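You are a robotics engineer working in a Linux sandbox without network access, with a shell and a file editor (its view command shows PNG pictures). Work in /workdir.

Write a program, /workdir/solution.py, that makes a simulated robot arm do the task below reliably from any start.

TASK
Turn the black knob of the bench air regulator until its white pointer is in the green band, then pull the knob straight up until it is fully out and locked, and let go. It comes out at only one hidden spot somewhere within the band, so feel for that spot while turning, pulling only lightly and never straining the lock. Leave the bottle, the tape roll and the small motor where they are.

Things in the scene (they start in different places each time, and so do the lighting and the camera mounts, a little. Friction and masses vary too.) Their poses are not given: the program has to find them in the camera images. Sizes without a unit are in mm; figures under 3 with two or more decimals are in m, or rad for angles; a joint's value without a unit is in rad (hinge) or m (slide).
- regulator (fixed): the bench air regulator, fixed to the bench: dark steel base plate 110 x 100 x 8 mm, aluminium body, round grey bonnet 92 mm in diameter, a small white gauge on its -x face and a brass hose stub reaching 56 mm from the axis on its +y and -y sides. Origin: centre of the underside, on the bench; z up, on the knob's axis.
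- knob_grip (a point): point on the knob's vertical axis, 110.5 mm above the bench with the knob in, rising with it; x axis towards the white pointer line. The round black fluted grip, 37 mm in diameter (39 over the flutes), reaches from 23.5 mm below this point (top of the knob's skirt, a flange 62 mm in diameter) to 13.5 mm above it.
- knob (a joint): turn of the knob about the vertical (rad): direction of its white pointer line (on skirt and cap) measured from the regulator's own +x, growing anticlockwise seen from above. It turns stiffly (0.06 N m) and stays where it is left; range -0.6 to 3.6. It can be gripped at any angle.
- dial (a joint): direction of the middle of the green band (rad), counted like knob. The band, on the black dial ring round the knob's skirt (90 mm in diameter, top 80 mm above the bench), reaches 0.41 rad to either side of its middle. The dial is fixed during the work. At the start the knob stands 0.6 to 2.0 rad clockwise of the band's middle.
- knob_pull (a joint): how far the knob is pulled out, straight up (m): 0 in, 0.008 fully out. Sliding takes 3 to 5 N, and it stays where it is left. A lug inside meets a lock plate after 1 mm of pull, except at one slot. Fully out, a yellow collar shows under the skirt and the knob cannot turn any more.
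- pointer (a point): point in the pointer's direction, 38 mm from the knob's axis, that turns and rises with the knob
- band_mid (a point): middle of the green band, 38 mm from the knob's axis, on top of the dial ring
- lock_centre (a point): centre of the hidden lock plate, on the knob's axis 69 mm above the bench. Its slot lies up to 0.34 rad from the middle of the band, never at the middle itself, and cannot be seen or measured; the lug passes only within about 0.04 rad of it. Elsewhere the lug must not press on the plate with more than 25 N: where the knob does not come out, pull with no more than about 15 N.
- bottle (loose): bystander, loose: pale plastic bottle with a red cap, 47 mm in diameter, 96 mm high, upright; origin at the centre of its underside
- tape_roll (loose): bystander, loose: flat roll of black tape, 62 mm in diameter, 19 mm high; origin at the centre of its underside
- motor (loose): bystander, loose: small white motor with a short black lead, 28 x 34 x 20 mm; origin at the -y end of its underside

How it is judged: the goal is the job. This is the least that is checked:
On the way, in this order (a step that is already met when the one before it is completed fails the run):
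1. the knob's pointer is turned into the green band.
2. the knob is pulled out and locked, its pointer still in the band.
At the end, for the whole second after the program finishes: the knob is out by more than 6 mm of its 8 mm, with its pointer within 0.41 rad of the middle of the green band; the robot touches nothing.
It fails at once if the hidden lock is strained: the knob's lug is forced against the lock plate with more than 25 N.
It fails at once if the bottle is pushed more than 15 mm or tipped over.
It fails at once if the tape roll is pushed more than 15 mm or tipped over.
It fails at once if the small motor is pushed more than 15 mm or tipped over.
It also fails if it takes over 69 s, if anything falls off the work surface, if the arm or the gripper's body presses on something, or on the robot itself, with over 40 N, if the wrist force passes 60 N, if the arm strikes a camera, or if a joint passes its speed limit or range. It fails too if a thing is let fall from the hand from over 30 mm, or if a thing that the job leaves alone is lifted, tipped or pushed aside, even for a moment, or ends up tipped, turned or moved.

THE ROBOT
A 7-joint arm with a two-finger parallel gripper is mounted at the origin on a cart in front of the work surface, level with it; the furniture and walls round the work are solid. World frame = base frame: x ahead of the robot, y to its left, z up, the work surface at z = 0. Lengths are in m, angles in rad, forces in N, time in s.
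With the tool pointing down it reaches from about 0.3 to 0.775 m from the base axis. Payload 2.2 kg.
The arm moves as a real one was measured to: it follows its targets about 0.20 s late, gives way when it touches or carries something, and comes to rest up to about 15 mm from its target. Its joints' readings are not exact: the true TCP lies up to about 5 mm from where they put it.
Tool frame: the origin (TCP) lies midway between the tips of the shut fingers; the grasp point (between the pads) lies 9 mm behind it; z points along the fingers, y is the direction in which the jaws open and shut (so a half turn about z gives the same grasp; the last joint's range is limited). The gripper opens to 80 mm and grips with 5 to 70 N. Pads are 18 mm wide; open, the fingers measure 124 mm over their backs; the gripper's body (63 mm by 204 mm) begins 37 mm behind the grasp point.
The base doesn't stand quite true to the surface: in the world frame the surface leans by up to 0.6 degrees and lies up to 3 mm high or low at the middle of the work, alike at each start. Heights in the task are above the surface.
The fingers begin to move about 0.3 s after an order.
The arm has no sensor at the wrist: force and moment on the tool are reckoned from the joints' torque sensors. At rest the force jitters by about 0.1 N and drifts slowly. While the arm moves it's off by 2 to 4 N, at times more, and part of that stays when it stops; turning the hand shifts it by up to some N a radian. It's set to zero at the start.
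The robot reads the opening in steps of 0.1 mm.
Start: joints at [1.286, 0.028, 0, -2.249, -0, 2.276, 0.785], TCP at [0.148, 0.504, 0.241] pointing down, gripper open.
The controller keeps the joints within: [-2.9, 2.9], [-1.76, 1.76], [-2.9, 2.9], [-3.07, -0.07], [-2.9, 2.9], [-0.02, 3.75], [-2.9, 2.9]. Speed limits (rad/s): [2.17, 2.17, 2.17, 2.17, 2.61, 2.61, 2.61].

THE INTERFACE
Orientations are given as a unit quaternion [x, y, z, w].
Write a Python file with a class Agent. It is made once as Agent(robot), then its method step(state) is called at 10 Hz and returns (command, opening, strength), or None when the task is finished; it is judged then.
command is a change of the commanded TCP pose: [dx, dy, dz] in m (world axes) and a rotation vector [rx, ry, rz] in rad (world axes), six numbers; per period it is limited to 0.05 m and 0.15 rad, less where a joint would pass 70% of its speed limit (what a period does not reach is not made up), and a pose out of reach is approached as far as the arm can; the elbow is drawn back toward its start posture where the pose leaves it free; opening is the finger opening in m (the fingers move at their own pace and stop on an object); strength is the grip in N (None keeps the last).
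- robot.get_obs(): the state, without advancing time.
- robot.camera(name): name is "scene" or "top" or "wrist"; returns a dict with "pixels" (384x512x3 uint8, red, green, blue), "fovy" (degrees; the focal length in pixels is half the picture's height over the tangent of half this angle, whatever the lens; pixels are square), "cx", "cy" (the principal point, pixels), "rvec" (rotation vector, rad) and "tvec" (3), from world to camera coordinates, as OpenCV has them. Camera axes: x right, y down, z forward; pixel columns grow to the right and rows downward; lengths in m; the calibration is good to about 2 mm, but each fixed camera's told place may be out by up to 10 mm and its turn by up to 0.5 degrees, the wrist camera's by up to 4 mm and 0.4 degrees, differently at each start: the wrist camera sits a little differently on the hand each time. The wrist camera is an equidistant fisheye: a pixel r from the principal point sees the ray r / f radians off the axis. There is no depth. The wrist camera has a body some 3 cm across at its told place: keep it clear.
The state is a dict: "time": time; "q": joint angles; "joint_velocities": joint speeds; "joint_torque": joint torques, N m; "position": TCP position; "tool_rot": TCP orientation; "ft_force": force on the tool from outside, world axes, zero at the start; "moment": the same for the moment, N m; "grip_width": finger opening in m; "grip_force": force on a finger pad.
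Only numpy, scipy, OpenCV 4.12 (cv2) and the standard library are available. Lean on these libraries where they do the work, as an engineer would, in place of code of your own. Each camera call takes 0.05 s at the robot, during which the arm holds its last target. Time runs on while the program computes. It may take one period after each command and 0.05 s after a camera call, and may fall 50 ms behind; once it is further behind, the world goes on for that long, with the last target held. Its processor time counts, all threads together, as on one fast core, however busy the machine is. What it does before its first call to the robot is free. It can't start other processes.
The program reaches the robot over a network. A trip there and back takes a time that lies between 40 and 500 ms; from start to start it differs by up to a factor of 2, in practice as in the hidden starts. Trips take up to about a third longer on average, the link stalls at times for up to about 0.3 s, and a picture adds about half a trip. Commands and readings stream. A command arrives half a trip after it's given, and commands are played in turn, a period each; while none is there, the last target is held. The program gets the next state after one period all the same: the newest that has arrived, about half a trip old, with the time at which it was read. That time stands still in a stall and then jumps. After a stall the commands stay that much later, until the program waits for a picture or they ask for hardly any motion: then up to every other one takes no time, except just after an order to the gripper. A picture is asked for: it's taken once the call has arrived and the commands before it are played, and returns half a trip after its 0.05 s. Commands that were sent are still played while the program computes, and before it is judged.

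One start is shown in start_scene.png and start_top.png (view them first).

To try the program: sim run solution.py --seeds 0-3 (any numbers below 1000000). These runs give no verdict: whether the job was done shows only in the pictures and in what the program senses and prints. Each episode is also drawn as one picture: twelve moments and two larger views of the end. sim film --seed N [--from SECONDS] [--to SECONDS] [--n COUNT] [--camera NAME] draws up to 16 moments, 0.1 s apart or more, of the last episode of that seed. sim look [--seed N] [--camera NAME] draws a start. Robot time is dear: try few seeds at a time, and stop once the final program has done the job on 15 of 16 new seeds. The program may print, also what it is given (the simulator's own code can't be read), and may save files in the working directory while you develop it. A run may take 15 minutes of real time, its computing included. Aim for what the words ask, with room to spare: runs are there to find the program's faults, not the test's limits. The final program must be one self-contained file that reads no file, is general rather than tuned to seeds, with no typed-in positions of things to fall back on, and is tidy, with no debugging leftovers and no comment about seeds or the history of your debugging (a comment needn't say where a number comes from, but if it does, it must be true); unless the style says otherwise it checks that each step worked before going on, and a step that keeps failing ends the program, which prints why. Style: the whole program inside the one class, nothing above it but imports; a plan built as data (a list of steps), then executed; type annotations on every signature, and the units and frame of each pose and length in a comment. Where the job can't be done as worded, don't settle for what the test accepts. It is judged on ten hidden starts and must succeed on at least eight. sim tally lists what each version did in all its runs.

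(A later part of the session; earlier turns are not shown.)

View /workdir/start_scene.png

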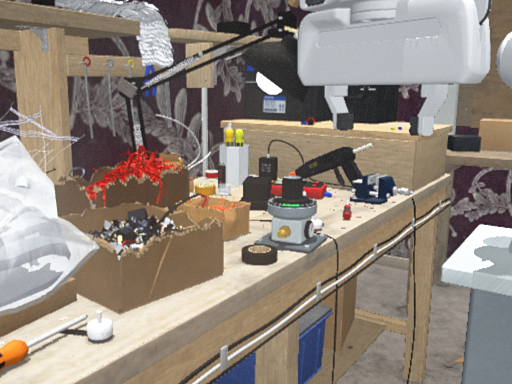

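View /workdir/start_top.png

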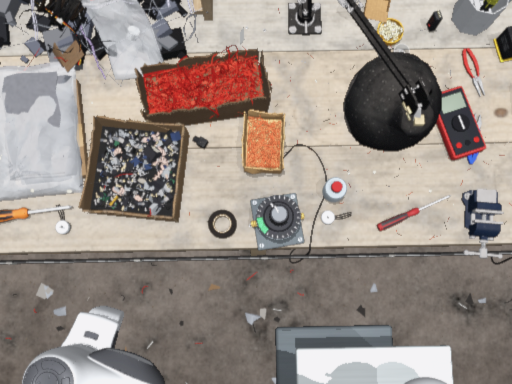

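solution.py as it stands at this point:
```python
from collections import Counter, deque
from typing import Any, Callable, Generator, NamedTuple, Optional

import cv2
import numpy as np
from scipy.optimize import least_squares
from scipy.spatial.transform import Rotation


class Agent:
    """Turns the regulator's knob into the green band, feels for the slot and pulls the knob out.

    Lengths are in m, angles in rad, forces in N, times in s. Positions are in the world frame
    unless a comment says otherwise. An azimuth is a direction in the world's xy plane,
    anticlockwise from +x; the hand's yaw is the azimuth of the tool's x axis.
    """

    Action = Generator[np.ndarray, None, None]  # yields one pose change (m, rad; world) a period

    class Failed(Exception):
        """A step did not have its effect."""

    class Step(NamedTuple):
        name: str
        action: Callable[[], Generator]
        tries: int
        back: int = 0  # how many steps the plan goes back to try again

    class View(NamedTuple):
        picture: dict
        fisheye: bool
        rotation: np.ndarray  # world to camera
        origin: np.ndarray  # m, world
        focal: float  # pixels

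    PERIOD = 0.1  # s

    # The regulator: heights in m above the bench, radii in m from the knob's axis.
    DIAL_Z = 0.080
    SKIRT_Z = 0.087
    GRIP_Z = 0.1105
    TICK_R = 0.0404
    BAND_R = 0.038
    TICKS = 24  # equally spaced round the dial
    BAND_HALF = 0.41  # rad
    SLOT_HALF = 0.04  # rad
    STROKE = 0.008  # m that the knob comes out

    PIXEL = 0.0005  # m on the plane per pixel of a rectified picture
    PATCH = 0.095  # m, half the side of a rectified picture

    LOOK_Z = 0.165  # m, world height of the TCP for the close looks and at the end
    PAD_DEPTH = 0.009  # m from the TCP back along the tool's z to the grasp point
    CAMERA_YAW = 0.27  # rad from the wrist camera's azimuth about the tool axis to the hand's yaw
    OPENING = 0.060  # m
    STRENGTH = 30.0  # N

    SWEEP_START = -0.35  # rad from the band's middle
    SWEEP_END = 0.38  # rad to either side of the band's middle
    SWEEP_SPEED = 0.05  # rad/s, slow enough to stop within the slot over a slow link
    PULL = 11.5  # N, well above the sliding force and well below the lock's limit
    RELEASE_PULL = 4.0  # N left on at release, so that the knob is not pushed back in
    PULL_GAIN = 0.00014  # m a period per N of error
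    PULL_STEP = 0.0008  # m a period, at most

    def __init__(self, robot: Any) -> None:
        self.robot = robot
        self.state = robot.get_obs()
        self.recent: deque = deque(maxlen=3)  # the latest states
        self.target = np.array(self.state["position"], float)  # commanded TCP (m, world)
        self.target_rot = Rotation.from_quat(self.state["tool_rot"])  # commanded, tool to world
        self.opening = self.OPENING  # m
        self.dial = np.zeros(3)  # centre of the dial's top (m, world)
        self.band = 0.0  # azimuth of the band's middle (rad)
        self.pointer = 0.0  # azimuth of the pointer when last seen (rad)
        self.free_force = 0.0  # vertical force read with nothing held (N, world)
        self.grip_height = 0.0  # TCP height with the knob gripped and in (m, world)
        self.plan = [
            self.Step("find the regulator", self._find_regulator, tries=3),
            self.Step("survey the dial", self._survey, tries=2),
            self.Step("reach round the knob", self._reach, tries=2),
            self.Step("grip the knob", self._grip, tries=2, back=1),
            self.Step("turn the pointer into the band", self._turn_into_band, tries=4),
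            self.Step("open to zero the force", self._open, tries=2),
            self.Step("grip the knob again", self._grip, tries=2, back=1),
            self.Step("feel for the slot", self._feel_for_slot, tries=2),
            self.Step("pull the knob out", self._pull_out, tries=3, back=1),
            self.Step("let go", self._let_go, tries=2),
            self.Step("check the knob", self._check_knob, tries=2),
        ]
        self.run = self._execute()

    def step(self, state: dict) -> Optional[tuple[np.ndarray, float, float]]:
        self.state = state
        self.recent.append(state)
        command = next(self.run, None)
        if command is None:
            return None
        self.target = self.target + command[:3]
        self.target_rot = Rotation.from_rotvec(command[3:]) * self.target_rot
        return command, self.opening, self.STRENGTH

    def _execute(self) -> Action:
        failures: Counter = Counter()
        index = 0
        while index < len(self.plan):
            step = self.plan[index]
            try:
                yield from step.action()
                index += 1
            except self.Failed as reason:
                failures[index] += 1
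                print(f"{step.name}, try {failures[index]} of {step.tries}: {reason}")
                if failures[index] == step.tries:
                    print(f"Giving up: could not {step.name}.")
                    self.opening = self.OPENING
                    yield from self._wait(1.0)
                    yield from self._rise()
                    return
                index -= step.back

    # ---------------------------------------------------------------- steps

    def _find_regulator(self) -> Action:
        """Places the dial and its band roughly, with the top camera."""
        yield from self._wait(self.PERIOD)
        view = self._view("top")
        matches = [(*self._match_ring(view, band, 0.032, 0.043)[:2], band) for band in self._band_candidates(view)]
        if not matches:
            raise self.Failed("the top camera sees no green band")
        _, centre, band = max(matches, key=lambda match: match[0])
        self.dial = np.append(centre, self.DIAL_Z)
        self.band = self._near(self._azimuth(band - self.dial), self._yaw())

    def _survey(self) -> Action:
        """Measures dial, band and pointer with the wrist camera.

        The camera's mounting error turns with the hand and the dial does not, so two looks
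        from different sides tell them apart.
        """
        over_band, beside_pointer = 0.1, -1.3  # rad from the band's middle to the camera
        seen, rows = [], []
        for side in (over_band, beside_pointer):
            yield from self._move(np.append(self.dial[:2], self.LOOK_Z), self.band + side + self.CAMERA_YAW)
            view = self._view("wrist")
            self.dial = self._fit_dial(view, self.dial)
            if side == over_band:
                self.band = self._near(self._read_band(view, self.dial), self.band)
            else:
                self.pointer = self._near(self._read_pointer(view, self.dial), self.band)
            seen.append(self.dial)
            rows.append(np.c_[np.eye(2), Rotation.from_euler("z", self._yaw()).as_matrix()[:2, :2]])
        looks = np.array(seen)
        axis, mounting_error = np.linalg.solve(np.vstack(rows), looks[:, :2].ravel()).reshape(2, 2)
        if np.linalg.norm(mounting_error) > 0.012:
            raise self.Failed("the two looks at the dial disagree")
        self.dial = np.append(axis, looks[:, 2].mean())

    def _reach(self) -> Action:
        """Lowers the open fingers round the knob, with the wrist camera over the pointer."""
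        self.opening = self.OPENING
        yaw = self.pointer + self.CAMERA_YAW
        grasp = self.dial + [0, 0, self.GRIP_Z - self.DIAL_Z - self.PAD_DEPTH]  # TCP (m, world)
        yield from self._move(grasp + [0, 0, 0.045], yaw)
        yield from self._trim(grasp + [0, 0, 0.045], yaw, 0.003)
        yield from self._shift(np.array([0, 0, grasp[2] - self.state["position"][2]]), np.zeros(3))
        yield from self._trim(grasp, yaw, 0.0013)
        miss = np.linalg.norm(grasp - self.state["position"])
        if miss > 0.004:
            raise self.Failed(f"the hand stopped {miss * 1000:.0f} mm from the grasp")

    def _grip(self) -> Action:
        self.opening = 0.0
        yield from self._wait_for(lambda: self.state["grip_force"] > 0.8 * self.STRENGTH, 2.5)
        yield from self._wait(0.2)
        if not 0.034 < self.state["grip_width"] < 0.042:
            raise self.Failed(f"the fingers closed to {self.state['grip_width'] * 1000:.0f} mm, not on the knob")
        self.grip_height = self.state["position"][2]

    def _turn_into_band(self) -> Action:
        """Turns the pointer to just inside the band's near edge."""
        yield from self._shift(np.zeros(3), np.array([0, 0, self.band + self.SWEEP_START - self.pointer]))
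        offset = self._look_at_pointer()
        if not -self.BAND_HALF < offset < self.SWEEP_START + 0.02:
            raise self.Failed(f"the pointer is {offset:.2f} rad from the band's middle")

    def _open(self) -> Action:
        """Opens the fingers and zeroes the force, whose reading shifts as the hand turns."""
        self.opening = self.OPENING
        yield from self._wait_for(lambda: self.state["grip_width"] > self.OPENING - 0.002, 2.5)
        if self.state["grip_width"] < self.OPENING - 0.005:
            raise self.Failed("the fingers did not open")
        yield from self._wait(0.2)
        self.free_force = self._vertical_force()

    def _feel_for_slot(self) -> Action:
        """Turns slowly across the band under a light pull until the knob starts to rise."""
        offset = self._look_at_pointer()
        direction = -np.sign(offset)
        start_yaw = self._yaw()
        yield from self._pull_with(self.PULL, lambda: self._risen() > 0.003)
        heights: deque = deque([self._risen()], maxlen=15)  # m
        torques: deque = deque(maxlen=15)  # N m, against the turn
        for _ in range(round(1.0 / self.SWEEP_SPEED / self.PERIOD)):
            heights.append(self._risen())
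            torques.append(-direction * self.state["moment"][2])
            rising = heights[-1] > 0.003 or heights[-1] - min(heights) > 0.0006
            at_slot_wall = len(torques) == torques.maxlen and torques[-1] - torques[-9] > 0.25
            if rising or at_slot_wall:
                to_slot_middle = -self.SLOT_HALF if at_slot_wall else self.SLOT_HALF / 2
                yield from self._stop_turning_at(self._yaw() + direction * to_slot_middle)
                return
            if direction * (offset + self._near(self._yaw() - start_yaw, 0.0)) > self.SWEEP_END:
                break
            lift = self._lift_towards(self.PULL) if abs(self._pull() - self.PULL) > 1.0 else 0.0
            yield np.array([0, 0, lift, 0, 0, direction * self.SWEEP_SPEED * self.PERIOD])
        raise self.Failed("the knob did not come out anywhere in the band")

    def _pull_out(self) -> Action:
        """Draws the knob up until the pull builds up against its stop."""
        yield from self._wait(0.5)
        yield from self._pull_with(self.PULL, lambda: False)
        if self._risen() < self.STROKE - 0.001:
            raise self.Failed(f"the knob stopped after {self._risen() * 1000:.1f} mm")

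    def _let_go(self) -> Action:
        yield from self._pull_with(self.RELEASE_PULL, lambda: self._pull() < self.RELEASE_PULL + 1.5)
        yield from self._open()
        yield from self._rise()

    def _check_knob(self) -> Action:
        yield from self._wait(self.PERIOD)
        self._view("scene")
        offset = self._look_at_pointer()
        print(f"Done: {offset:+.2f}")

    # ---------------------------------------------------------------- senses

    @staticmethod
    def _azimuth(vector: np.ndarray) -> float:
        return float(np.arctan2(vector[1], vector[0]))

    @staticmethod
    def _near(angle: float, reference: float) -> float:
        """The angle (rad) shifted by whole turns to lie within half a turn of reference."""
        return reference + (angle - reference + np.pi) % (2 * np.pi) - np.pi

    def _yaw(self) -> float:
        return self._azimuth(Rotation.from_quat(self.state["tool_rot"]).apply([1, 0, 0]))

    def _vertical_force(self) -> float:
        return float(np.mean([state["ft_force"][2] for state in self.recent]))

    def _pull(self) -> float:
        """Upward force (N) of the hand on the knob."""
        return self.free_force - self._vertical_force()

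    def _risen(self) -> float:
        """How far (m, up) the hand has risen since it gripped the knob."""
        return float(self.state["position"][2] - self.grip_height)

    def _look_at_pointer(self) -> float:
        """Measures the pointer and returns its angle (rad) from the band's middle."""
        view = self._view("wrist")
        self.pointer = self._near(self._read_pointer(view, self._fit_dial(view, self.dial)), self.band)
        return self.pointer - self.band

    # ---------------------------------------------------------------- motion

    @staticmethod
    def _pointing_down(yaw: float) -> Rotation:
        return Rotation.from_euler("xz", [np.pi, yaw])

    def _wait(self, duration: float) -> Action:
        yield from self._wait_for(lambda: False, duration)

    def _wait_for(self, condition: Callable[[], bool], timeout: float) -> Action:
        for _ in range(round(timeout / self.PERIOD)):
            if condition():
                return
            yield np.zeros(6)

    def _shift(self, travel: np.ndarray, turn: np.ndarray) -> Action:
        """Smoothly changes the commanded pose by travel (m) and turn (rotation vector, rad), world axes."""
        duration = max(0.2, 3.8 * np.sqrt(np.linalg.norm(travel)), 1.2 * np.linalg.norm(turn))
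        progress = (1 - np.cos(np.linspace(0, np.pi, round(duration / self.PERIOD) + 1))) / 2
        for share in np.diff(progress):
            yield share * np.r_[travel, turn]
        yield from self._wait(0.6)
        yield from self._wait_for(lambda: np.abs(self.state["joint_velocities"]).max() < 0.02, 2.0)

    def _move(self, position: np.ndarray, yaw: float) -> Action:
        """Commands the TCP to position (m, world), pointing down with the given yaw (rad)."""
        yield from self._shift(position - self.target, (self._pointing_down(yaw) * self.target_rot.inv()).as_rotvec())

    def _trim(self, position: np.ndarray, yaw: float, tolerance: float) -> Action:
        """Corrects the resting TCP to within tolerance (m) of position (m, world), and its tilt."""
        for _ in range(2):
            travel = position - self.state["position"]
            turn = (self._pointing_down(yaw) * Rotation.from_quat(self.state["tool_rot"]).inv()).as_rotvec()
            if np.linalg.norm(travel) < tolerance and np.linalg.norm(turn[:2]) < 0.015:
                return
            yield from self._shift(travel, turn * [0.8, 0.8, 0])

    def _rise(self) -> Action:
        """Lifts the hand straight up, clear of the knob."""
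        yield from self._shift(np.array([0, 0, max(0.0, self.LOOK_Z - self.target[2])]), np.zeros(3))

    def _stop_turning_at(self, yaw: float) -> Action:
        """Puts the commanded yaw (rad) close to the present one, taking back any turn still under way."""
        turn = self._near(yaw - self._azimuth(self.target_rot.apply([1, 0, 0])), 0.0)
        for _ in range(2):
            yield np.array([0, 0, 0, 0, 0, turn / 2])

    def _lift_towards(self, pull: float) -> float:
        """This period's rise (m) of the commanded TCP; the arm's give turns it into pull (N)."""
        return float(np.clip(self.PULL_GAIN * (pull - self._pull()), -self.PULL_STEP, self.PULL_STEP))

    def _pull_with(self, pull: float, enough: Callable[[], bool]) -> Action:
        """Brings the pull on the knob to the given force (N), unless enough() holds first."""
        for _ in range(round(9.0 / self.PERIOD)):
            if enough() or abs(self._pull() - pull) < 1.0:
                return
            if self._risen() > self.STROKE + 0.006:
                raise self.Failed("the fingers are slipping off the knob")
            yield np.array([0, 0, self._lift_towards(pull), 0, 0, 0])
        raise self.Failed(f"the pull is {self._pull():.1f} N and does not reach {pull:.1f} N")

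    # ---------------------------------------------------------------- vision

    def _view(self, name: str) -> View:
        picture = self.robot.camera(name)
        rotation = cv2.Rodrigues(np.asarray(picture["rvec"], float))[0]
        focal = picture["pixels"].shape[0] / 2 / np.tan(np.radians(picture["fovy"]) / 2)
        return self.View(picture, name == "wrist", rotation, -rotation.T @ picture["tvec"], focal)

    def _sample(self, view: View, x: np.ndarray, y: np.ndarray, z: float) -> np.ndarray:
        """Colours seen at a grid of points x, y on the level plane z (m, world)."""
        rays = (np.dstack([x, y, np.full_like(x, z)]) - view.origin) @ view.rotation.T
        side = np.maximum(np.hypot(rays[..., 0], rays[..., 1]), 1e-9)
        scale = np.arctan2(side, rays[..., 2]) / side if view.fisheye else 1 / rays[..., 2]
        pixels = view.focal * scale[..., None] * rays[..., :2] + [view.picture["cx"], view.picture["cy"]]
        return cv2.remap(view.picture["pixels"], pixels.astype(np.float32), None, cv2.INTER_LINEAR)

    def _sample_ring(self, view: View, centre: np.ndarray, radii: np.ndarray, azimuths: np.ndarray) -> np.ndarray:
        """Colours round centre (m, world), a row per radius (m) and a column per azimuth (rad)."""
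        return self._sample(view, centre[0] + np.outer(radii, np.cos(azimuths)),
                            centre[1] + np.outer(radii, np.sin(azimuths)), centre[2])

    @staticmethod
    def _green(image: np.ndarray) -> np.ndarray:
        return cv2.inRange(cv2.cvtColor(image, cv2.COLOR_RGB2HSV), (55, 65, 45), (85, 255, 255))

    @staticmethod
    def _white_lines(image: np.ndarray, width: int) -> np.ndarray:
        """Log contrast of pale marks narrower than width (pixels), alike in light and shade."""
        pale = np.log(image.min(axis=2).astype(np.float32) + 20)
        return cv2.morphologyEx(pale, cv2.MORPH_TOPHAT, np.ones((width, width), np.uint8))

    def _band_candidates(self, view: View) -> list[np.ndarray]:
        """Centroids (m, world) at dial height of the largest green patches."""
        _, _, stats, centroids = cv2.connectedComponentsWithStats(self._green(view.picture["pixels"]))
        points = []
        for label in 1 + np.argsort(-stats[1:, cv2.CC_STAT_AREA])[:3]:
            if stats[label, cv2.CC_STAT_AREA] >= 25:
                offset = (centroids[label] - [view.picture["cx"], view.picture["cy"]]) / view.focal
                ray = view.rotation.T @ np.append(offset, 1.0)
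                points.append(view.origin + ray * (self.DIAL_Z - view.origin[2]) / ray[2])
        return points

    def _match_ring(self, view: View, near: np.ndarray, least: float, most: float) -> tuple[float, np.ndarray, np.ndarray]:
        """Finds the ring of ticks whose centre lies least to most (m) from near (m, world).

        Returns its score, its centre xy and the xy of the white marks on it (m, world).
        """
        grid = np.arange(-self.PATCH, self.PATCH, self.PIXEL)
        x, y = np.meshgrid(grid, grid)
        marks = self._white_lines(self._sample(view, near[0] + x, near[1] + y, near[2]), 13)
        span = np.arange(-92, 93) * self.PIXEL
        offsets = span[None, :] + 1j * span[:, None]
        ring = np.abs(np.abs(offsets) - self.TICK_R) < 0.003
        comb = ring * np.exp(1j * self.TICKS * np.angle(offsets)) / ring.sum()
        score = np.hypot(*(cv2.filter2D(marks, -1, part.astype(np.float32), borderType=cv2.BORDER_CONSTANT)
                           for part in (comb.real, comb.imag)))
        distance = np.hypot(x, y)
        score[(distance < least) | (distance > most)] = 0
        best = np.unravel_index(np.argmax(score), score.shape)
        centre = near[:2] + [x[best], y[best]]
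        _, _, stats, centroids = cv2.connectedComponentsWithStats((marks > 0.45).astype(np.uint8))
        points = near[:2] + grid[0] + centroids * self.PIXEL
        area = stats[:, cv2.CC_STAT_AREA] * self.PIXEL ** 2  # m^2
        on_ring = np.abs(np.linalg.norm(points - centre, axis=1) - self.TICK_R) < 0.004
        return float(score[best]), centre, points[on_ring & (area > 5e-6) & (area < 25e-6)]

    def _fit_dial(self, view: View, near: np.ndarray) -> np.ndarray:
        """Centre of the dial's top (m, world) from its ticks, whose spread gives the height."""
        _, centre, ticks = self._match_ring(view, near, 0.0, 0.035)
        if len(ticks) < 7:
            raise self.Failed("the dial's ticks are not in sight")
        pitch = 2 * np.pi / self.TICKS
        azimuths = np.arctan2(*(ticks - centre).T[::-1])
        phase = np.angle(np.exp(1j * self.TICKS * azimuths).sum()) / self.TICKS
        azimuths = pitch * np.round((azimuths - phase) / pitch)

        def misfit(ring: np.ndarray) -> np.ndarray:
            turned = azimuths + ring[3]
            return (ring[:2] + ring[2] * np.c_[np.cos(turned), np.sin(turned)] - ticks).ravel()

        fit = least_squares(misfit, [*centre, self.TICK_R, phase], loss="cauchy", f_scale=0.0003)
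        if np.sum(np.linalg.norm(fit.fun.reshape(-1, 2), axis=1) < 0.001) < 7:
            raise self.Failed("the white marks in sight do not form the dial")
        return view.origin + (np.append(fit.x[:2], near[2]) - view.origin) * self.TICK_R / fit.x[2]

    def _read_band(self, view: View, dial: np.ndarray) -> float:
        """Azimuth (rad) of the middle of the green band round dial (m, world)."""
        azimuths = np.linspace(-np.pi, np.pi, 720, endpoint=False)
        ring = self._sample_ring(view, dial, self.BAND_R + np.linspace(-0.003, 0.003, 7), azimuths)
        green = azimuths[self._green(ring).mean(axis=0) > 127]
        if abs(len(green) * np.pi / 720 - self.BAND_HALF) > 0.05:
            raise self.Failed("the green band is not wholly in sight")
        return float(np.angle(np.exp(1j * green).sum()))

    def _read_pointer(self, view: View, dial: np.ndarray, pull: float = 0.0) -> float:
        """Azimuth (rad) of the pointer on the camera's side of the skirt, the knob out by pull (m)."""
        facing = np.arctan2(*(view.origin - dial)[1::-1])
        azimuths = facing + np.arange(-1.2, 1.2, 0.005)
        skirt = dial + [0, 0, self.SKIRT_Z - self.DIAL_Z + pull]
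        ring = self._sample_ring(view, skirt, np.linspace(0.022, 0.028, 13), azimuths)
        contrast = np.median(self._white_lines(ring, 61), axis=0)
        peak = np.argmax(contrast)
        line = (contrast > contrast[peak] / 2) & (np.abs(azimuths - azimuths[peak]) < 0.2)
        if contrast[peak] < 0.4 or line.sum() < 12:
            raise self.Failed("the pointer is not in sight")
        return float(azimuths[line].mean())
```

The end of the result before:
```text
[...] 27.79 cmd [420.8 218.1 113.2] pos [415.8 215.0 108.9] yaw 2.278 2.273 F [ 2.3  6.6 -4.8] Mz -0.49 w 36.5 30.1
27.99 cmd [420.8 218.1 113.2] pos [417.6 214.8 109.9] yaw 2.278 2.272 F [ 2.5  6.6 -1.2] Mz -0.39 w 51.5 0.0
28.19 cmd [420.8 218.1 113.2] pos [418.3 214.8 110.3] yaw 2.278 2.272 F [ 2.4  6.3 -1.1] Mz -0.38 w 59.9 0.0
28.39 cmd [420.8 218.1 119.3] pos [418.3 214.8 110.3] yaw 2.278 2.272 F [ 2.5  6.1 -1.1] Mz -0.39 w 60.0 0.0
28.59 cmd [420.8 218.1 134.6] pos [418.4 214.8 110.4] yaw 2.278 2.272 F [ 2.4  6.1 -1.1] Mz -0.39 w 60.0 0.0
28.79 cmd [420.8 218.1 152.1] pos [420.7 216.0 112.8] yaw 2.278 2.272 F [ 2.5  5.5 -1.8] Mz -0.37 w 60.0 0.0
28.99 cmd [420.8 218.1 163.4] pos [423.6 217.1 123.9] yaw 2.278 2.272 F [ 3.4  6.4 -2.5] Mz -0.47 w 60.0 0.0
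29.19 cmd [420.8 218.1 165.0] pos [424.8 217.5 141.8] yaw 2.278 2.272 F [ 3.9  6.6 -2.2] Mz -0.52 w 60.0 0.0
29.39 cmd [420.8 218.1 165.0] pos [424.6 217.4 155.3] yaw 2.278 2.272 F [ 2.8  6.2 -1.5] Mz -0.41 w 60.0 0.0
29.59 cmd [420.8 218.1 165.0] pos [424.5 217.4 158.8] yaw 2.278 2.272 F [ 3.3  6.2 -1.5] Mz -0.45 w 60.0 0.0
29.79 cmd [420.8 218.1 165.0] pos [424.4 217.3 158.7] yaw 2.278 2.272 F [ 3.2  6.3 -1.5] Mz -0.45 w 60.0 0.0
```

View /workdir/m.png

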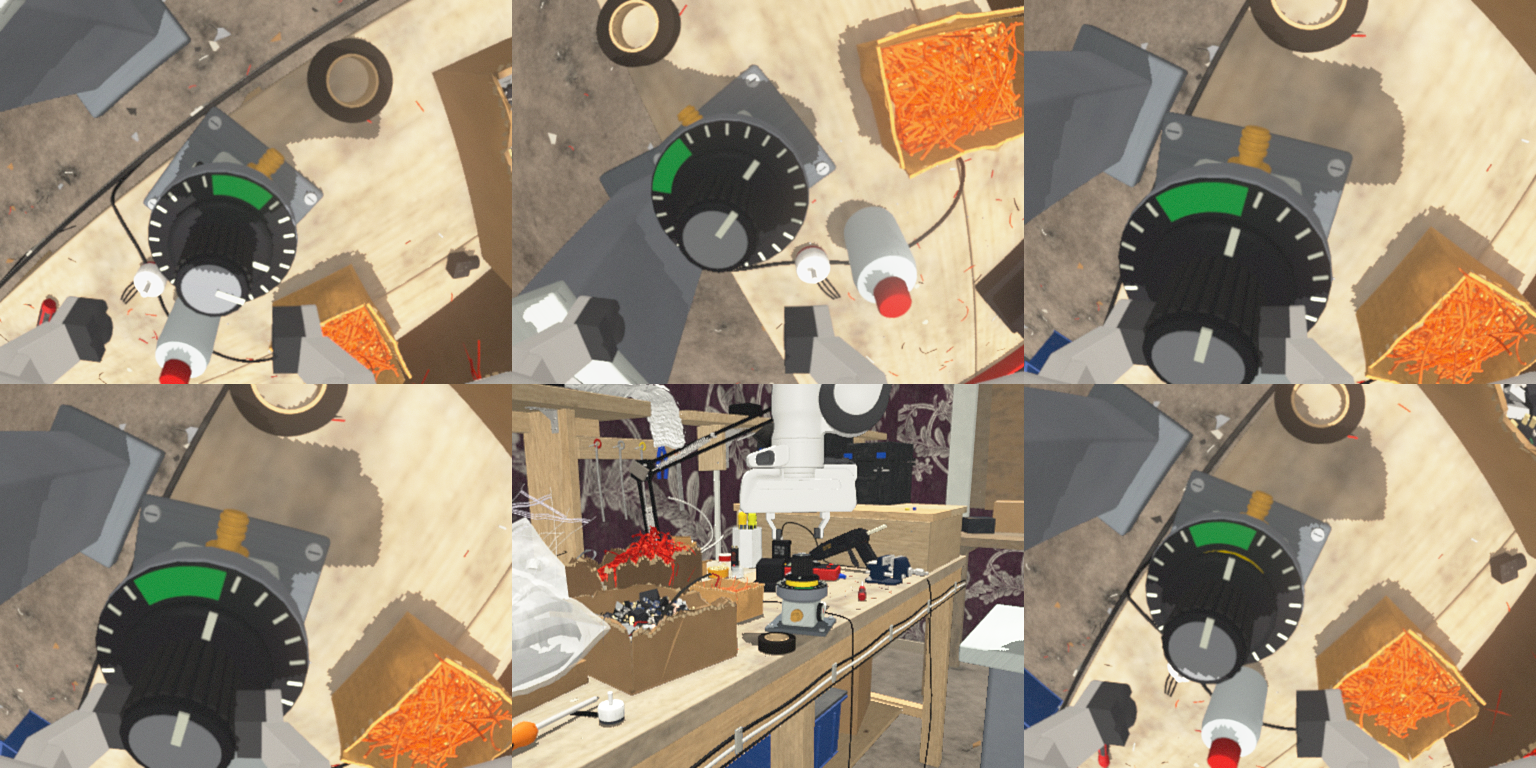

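```bash
cd /workdir; python3 - <<'E'
s=open('solution.py').read()
s=s.replace('''dial: np.ndarray, pull: float = 0.0) -> float:
        """Azimuth (rad) of the pointer on the camera's side of the skirt, the knob out by pull (m)."""
        facing = np.arctan2(*(view.origin - dial)[1::-1])
        azimuths = facing + np.arange(-1.2, 1.2, 0.005)
        skirt = dial + [0, 0, self.SKIRT_Z - self.DIAL_Z + pull]
''','''dial: np.ndarray) -> float:
        """Azimuth (rad) of the pointer, on the camera's side of the skirt above dial (m, world)."""
        azimuths = self._azimuth(view.origin - dial) + np.arange(-1.2, 1.2, 0.005)
        skirt = dial + [0, 0, self.SKIRT_Z - self.DIAL_Z]
''')
s=s.replace("np.linspace(0.022, 0.028, 13), azimuths)","self.POINTER_R + np.linspace(-0.003, 0.002, 11), azimuths)")
s=s.replace("    BAND_R = 0.038\n","    BAND_R = 0.038\n    POINTER_R = 0.025  # middle of the white line on the skirt\n")
s+='''
    def _read_stroke(self, view: View, dial: np.ndarray, pointer: float) -> float:
        """How far (m, up) the knob is out: raised, the pointer (azimuth, rad) seems to shift away from the camera."""
        skirt = dial + [0, 0, self.SKIRT_Z - self.DIAL_Z]
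        radii = np.arange(0.012, 0.033, 0.0001)
        paleness = self._sample_ring(view, skirt, radii, pointer + np.linspace(-0.02, 0.02, 5)).min(axis=2).mean(axis=1)
        seeming = radii[np.log(paleness + 20) > np.log(np.percentile(paleness, [15, 75]) + 20).mean()].mean()
        camera = view.origin - skirt
        return float(camera[2] * (self.POINTER_R - seeming) / (camera[:2] @ [np.cos(pointer), np.sin(pointer)] - seeming))
'''
s=s.replace('''        yield from self._wait(self.PERIOD)
        self._view("scene")
        offset = self._look_at_pointer()
        print(f"Done: {offset:+.2f}")
''','''        """Looks whether the knob has stayed out, with its pointer in the band."""
        yield from self._wait(self.PERIOD)
        view = self._view("wrist")
        dial = self._fit_dial(view, self.dial)
        pointer = self._read_pointer(view, dial)
        offset = self._near(pointer - self.band, 0.0)
        stroke = self._read_stroke(view, dial, pointer)
        finding = f"the knob is out by {stroke * 1000:.1f} mm, its pointer {offset:+.2f} rad from the band's middle"
        if stroke < self.STROKE - 0.002 or abs(offset) > self.BAND_HALF:
            raise self.Failed(finding)
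        print(f"Done: {finding}.")
''')
open('solution.py','w').write(s)
E
cat > dev/t2.py <<'E'
import sys,glob,pickle,numpy as np,time; sys.path.insert(0,'.')
from solution import Agent
np.set_printoptions(precision=4,suppress=True,linewidth=180)
class R:
    def camera(s,n): return s.c
    def get_obs(s): return dict(position=[0,0,0],tool_rot=[0,0,0,1])
r=R(); a=Agent(r)
for f in sorted(glob.glob('dev/r_*'))[int(sys.argv[1]):]:
    l,p=pickle.load(open(f,'rb')); o=[]
    for x in p[2:]:
        if x[0]!='wrist': continue
        r.c=x[1]; v=a._view('wrist'); d=x[3] if len(x)>3 else np.array([.416,.213,.08])
        try:
            e=a._fit_dial(v,d); q=a._read_pointer(v,e); o.append('%.1f(%d)'%(a._read_stroke(v,e,q)*1e3,len(a._match_ring(v,d,0,.035)[2])))
        except Exception as x:o.append(x)
    print(f,o)
E
python3 dev/t2.py 0
```

```text
dev/r_1799216627.pkl ['0.6(16)', '0.2(10)', '1.1(10)', '0.7(16)']
dev/r_1799216865.pkl ['0.6(16)', '0.1(12)', '0.1(12)', '7.6(14)']
```

```bash
cd /workdir; cat solution.py dev/wrap.txt > dev/logged.py; for s in 0 2 3 4; do sim run dev/logged.py --seeds $s-$s; done; python3 dev/t2.py -4
```

```text
seed 0: ran (36.44 s)
  peaks (forces smoothed over 0.04 s; joint_speed as a share of its limit): {'wrist_N': 10.97, 'joint_speed': 0.49}
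  printed:
      ok find the regulator               t=0.1 ptr=-1.668 pull=-0.0 ris=241.0 w=80.5 [433.5 190.3  80. ]
      ok survey the dial                  t=9.0 ptr=-1.442 pull=0.9 ris=164.9 w=60.0 [433.2 189.6  80.1]
      ok reach round the knob             t=12.5 ptr=-1.442 pull=-0.7 ris=100.8 w=60.0 
      ok grip the knob                    t=13.4 ptr=-1.442 pull=-2.8 ris=0.0 w=36.5 
      ok turn the pointer into the band   t=15.3 ptr=-0.391 pull=-3.2 ris=0.0 w=36.5 
      ok open to zero the force           t=16.4 ptr=-0.391 pull=0.0 ris=-0.6 w=60.0 
      ok grip the knob again              t=17.4 ptr=-0.391 pull=-5.7 ris=0.0 w=36.5 
      ok feel for the slot                t=25.7 ptr=-0.389 pull=5.6 ris=8.1 w=36.7 
      ok pull the knob out                t=29.3 ptr=-0.389 pull=10.8 ris=8.4 w=36.7 
      ok let go                           t=34.7 ptr=-0.389 pull=1.1 ris=58.6 w=60.0 
    Done: the knob is out by 7.8 mm, its pointer -0.15 rad from the band's middle.
      ok check the knob                   t=34.8 ptr=-0.389 pull=1.1 ris=58.6 w=60.0 
seed 0 drawn, picture: /workdir/pics/film_6_0.png
1 run
seed 2: ran (32.44 s)
  peaks (forces smoothed over 0.04 s; joint_speed as a share of its limit): {'wrist_N': 13.44, 'joint_speed': 0.48}
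  printed:
      ok find the regulator               t=0.1 ptr=-1.571 pull=0.0 ris=241.0 w=80.5 [419.6 195.5  80. ]
      ok survey the dial                  t=8.2 ptr=-1.584 pull=-0.1 ris=165.3 w=60.0 [416.2 193.   77.9]
      ok reach round the knob             t=13.3 ptr=-1.584 pull=-1.3 ris=98.4 w=60.0 
      ok grip the knob                    t=14.2 ptr=-1.584 pull=-2.6 ris=0.0 w=36.5 
      ok turn the pointer into the band   t=16.3 ptr=-0.372 pull=0.7 ris=0.0 w=36.5 
      ok open to zero the force           t=17.4 ptr=-0.372 pull=0.0 ris=1.1 w=60.0 
      ok grip the knob again              t=18.3 ptr=-0.372 pull=-0.6 ris=0.0 w=36.5 
      ok feel for the slot                t=25.4 ptr=-0.369 pull=11.5 ris=8.4 w=36.7 
      ok pull the knob out                t=25.9 ptr=-0.369 pull=12.5 ris=8.2 w=36.7 
      ok let go                           t=30.7 ptr=-0.369 pull=1.3 ris=59.3 w=60.0 
    Done: the knob is out by 8.0 mm, its pointer -0.18 rad from the band's middle.
      ok check the knob                   t=30.8 ptr=-0.369 pull=1.3 ris=59.3 w=60.0 
seed 2 drawn, picture: /workdir/pics/film_7_2.png
1 run
seed 3: ran (27.77 s)
  peaks (forces smoothed over 0.04 s; joint_speed as a share of its limit): {'wrist_N': 10.73, 'joint_speed': 0.49}
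  printed:
      ok find the regulator               t=0.1 ptr=-1.530 pull=0.0 ris=241.0 w=80.5 [404.3 178.3  80. ]
      ok survey the dial                  t=7.8 ptr=-1.021 pull=1.2 ris=164.6 w=60.0 [408.  186.2  79.8]
      ok reach round the knob             t=11.4 ptr=-1.021 pull=-0.4 ris=100.7 w=60.0 
      ok grip the knob                    t=12.2 ptr=-1.021 pull=-4.6 ris=0.0 w=36.5 
      ok turn the pointer into the band   t=13.7 ptr=-0.369 pull=2.7 ris=0.0 w=36.5 
      ok open to zero the force           t=14.8 ptr=-0.369 pull=0.0 ris=0.0 w=60.0 
      ok grip the knob again              t=15.7 ptr=-0.369 pull=-3.3 ris=0.0 w=36.5 
      ok feel for the slot                t=21.2 ptr=-0.367 pull=5.4 ris=7.7 w=36.5 
      ok pull the knob out                t=21.7 ptr=-0.367 pull=11.0 ris=8.3 w=36.5 
      ok let go                           t=26.1 ptr=-0.367 pull=1.3 ris=57.8 w=60.0 
    Done: the knob is out by 8.1 mm, its pointer -0.26 rad from the band's middle.
      ok check the knob                   t=26.2 ptr=-0.367 pull=1.3 ris=57.8 w=60.0 
seed 3 drawn, picture: /workdir/pics/film_8_3.png
1 run
seed 4: ran (31.07 s)
  peaks (forces smoothed over 0.04 s; joint_speed as a share of its limit): {'wrist_N': 12.43, 'joint_speed': 0.49}
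  printed:
      ok find the regulator               t=0.1 ptr=-1.557 pull=0.0 ris=241.0 w=80.5 [432.8 219.8  80. ]
      ok survey the dial                  t=9.5 ptr=-1.152 pull=0.2 ris=164.4 w=60.0 [446.7 216.4  75.1]
      ok reach round the knob             t=13.9 ptr=-1.152 pull=-1.3 ris=96.9 w=60.0 
      ok grip the knob                    t=14.8 ptr=-1.152 pull=-5.6 ris=0.0 w=36.5 
      ok turn the pointer into the band   t=16.4 ptr=-0.375 pull=-0.7 ris=0.0 w=36.5 
      ok open to zero the force           t=17.4 ptr=-0.375 pull=0.0 ris=0.3 w=60.0 
      ok grip the knob again              t=18.3 ptr=-0.375 pull=-3.2 ris=0.0 w=36.5 
      ok feel for the slot                t=24.3 ptr=-0.377 pull=8.0 ris=8.4 w=36.5 
      ok pull the knob out                t=24.8 ptr=-0.377 pull=11.5 ris=8.3 w=36.7 
      ok let go                           t=29.5 ptr=-0.377 pull=1.7 ris=61.8 w=60.0 
    Done: the knob is out by 8.1 mm, its pointer -0.27 rad from the band's middle.
      ok check the knob                   t=29.6 ptr=-0.377 pull=1.7 ris=61.8 w=60.0 
seed 4 drawn, picture: /workdir/pics/film_9_4.png
1 run
dev/r_1799217009.pkl ['1.0(17)', '0.3(12)', '0.3(12)', '7.8(17)']
dev/r_1799217092.pkl ['1.1(15)', '0.3(12)', '0.3(12)', '8.0(15)']
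dev/r_1799217178.pkl ['0.8(16)', '0.3(12)', '0.3(13)', '8.1(15)']
dev/r_1799217268.pkl ['0.5(15)', '0.3(12)', '0.3(13)', '8.1(16)']
```

View /workdir/pics/film_9_4.png

```bash
cd /workdir; python3 - <<'E'
s=open('solution.py').read()
def rep(a,b):
    global s
    assert a in s,a
    s=s.replace(a,b)
rep("        direction = -np.sign(offset)\n","        direction = self.direction\n")
rep("        self.free_force = 0.0","        self.direction = 1  # of the search: +1 anticlockwise, -1 clockwise\n        self.free_force = 0.0")
rep('''        raise self.Failed("the knob did not come out anywhere''','''        self.direction = -direction
        raise self.Failed("the knob did not come out anywhere''')
rep('self._feel_for_slot, tries=2','self._feel_for_slot, tries=2')
rep("lambda: self._risen() > 0.003)","lambda: self._risen() > self.PAST_LOCK)")
rep("heights[-1] > 0.003 or heights[-1] - min(heights) > 0.0006","heights[-1] > self.PAST_LOCK or heights[-1] - min(heights) > self.SUDDEN_RISE")
rep("torques[-9] > 0.25","torques[-9] > self.WALL_TORQUE")
rep("    PULL = 11.5 ","""    PAST_LOCK = 0.003  # m of rise that only the slot allows
    SUDDEN_RISE = 0.0006  # m within 1.5 s: the lug is entering the slot
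    WALL_TORQUE = 0.25  # N m gained within 0.8 s: the lug is against the slot's far wall
    PULL = 11.5 """)
rep("    def _pull_with(self, pull: float, enough: Callable[[], bool]) -> Action:","    def _pull_with(self, pull: float, enough: Callable[[], bool] = lambda: False) -> Action:")
rep("self._pull_with(self.PULL, lambda: False)","self._pull_with(self.PULL)")
open('solution.py','w').write(s)
E
cat solution.py dev/wrap.txt > dev/logged.py; for s in 10 11 12; do sim run dev/logged.py --seeds $s-$s; done; python3 dev/t2.py -3
```

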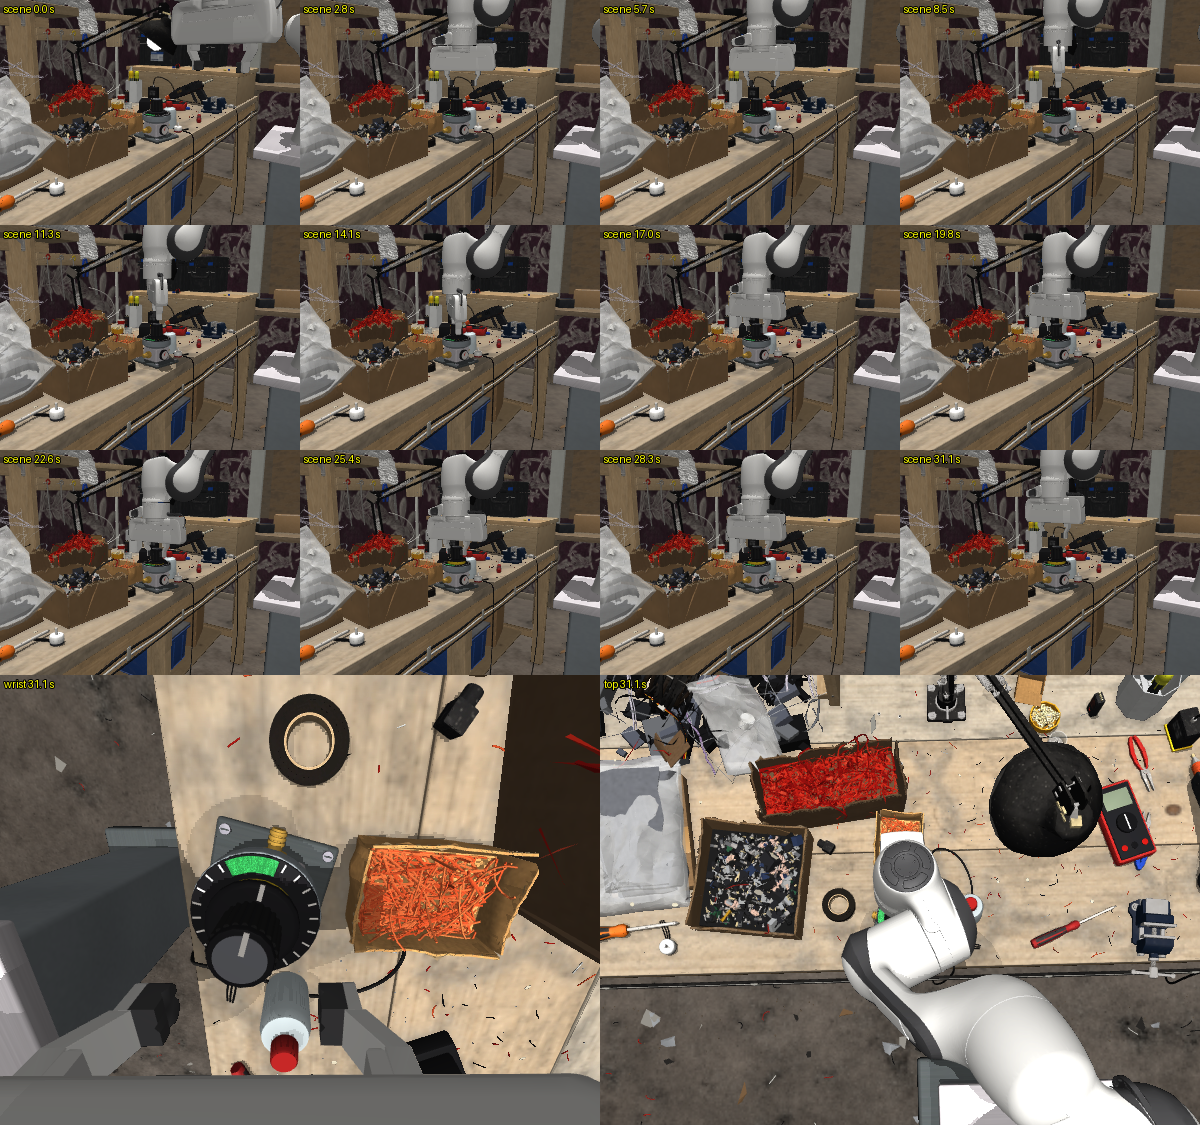

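```text
seed 10: ran (29.71 s)
  peaks (forces smoothed over 0.04 s; joint_speed as a share of its limit): {'wrist_N': 13.88, 'joint_speed': 0.48}
  printed:
      ok find the regulator               t=0.1 ptr=-1.557 pull=-0.0 ris=241.0 w=80.5 [441.9 186.9  80. ]
      ok survey the dial                  t=9.3 ptr=-1.167 pull=-1.0 ris=164.8 w=60.0 [447.5 182.7  76.9]
      ok reach round the knob             t=13.0 ptr=-1.167 pull=-1.9 ris=97.6 w=60.0 
      ok grip the knob                    t=13.9 ptr=-1.167 pull=-5.0 ris=0.0 w=36.5 
      ok turn the pointer into the band   t=15.5 ptr=-0.382 pull=-1.5 ris=0.1 w=36.5 
      ok open to zero the force           t=16.5 ptr=-0.382 pull=0.0 ris=0.3 w=60.0 
      ok grip the knob again              t=17.4 ptr=-0.382 pull=-2.8 ris=0.0 w=36.7 
      ok feel for the slot                t=22.9 ptr=-0.384 pull=7.9 ris=8.4 w=36.7 
      ok pull the knob out                t=23.4 ptr=-0.384 pull=11.7 ris=8.4 w=36.7 
      ok let go                           t=28.1 ptr=-0.384 pull=0.6 ris=60.9 w=60.0 
    Done: the knob is out by 8.0 mm, its pointer -0.32 rad from the band's middle.
      ok check the knob                   t=28.2 ptr=-0.384 pull=0.5 ris=60.9 w=60.0 
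seed 10 drawn, picture: /workdir/pics/film_10_10.png
1 run
seed 11: ran (33.43 s)
  peaks (forces smoothed over 0.04 s; joint_speed as a share of its limit): {'wrist_N': 9.98, 'joint_speed': 0.48}
  printed:
      ok find the regulator               t=0.1 ptr=-1.223 pull=-0.0 ris=241.0 w=80.5 [393.1 214.3  80. ]
      ok survey the dial                  t=7.7 ptr=-1.347 pull=-1.1 ris=164.2 w=60.0 [410.  215.7  77.1]
      ok reach round the knob             t=12.2 ptr=-1.347 pull=-1.2 ris=98.5 w=60.0 
      ok grip the knob                    t=13.1 ptr=-1.347 pull=-2.1 ris=0.0 w=36.5 
      ok turn the pointer into the band   t=14.9 ptr=-0.373 pull=-1.5 ris=-0.0 w=36.5 
      ok open to zero the force           t=15.9 ptr=-0.373 pull=0.0 ris=0.7 w=60.0 
      ok grip the knob again              t=16.8 ptr=-0.373 pull=-3.5 ris=0.0 w=36.5 
      ok feel for the slot                t=24.8 ptr=-0.369 pull=6.7 ris=6.2 w=36.5 
      ok pull the knob out                t=26.8 ptr=-0.369 pull=10.6 ris=8.2 w=36.5 
      ok let go                           t=31.9 ptr=-0.369 pull=0.5 ris=59.8 w=60.0 
    Done: the knob is out by 8.3 mm, its pointer -0.14 rad from the band's middle.
      ok check the knob                   t=32.0 ptr=-0.369 pull=0.5 ris=59.8 w=60.0 
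seed 11 drawn, picture: /workdir/pics/film_11_11.png
1 run
seed 12: ran (34.41 s)
  peaks (forces smoothed over 0.04 s; joint_speed as a share of its limit): {'wrist_N': 12.27, 'joint_speed': 0.5}
  printed:
      ok find the regulator               t=0.1 ptr=-1.906 pull=-0.1 ris=241.0 w=80.5 [430.3 234.7  80. ]
      ok survey the dial                  t=9.3 ptr=-1.872 pull=-1.2 ris=165.0 w=60.0 [435.7 228.1  80.7]
      ok reach round the knob             t=13.9 ptr=-1.872 pull=-0.7 ris=101.6 w=60.0 
      ok grip the knob                    t=14.9 ptr=-1.872 pull=-1.5 ris=0.0 w=36.5 
      ok turn the pointer into the band   t=17.3 ptr=-0.390 pull=-3.1 ris=-0.0 w=36.5 
      ok open to zero the force           t=18.4 ptr=-0.390 pull=0.0 ris=0.9 w=60.0 
      ok grip the knob again              t=19.3 ptr=-0.390 pull=-4.6 ris=0.0 w=36.5 
      ok feel for the slot                t=27.5 ptr=-0.385 pull=7.7 ris=8.4 w=36.5 
      ok pull the knob out                t=28.0 ptr=-0.385 pull=11.7 ris=8.4 w=36.5 
      ok let go                           t=32.8 ptr=-0.385 pull=0.6 ris=56.4 w=60.0 
    Done: the knob is out by 7.8 mm, its pointer -0.16 rad from the band's middle.
      ok check the knob                   t=32.9 ptr=-0.385 pull=0.5 ris=56.4 w=60.0 
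seed 12 drawn, picture: /workdir/pics/film_12_12.png
1 run
dev/r_1799217379.pkl ['0.8(17)', '0.3(11)', '0.4(11)', '8.0(15)']
dev/r_1799217454.pkl ['1.2(16)', '0.4(11)', '0.4(12)', '8.3(15)']
dev/r_1799217537.pkl ['1.3(17)', '0.2(12)', '0.2(12)', '7.8(16)']
```

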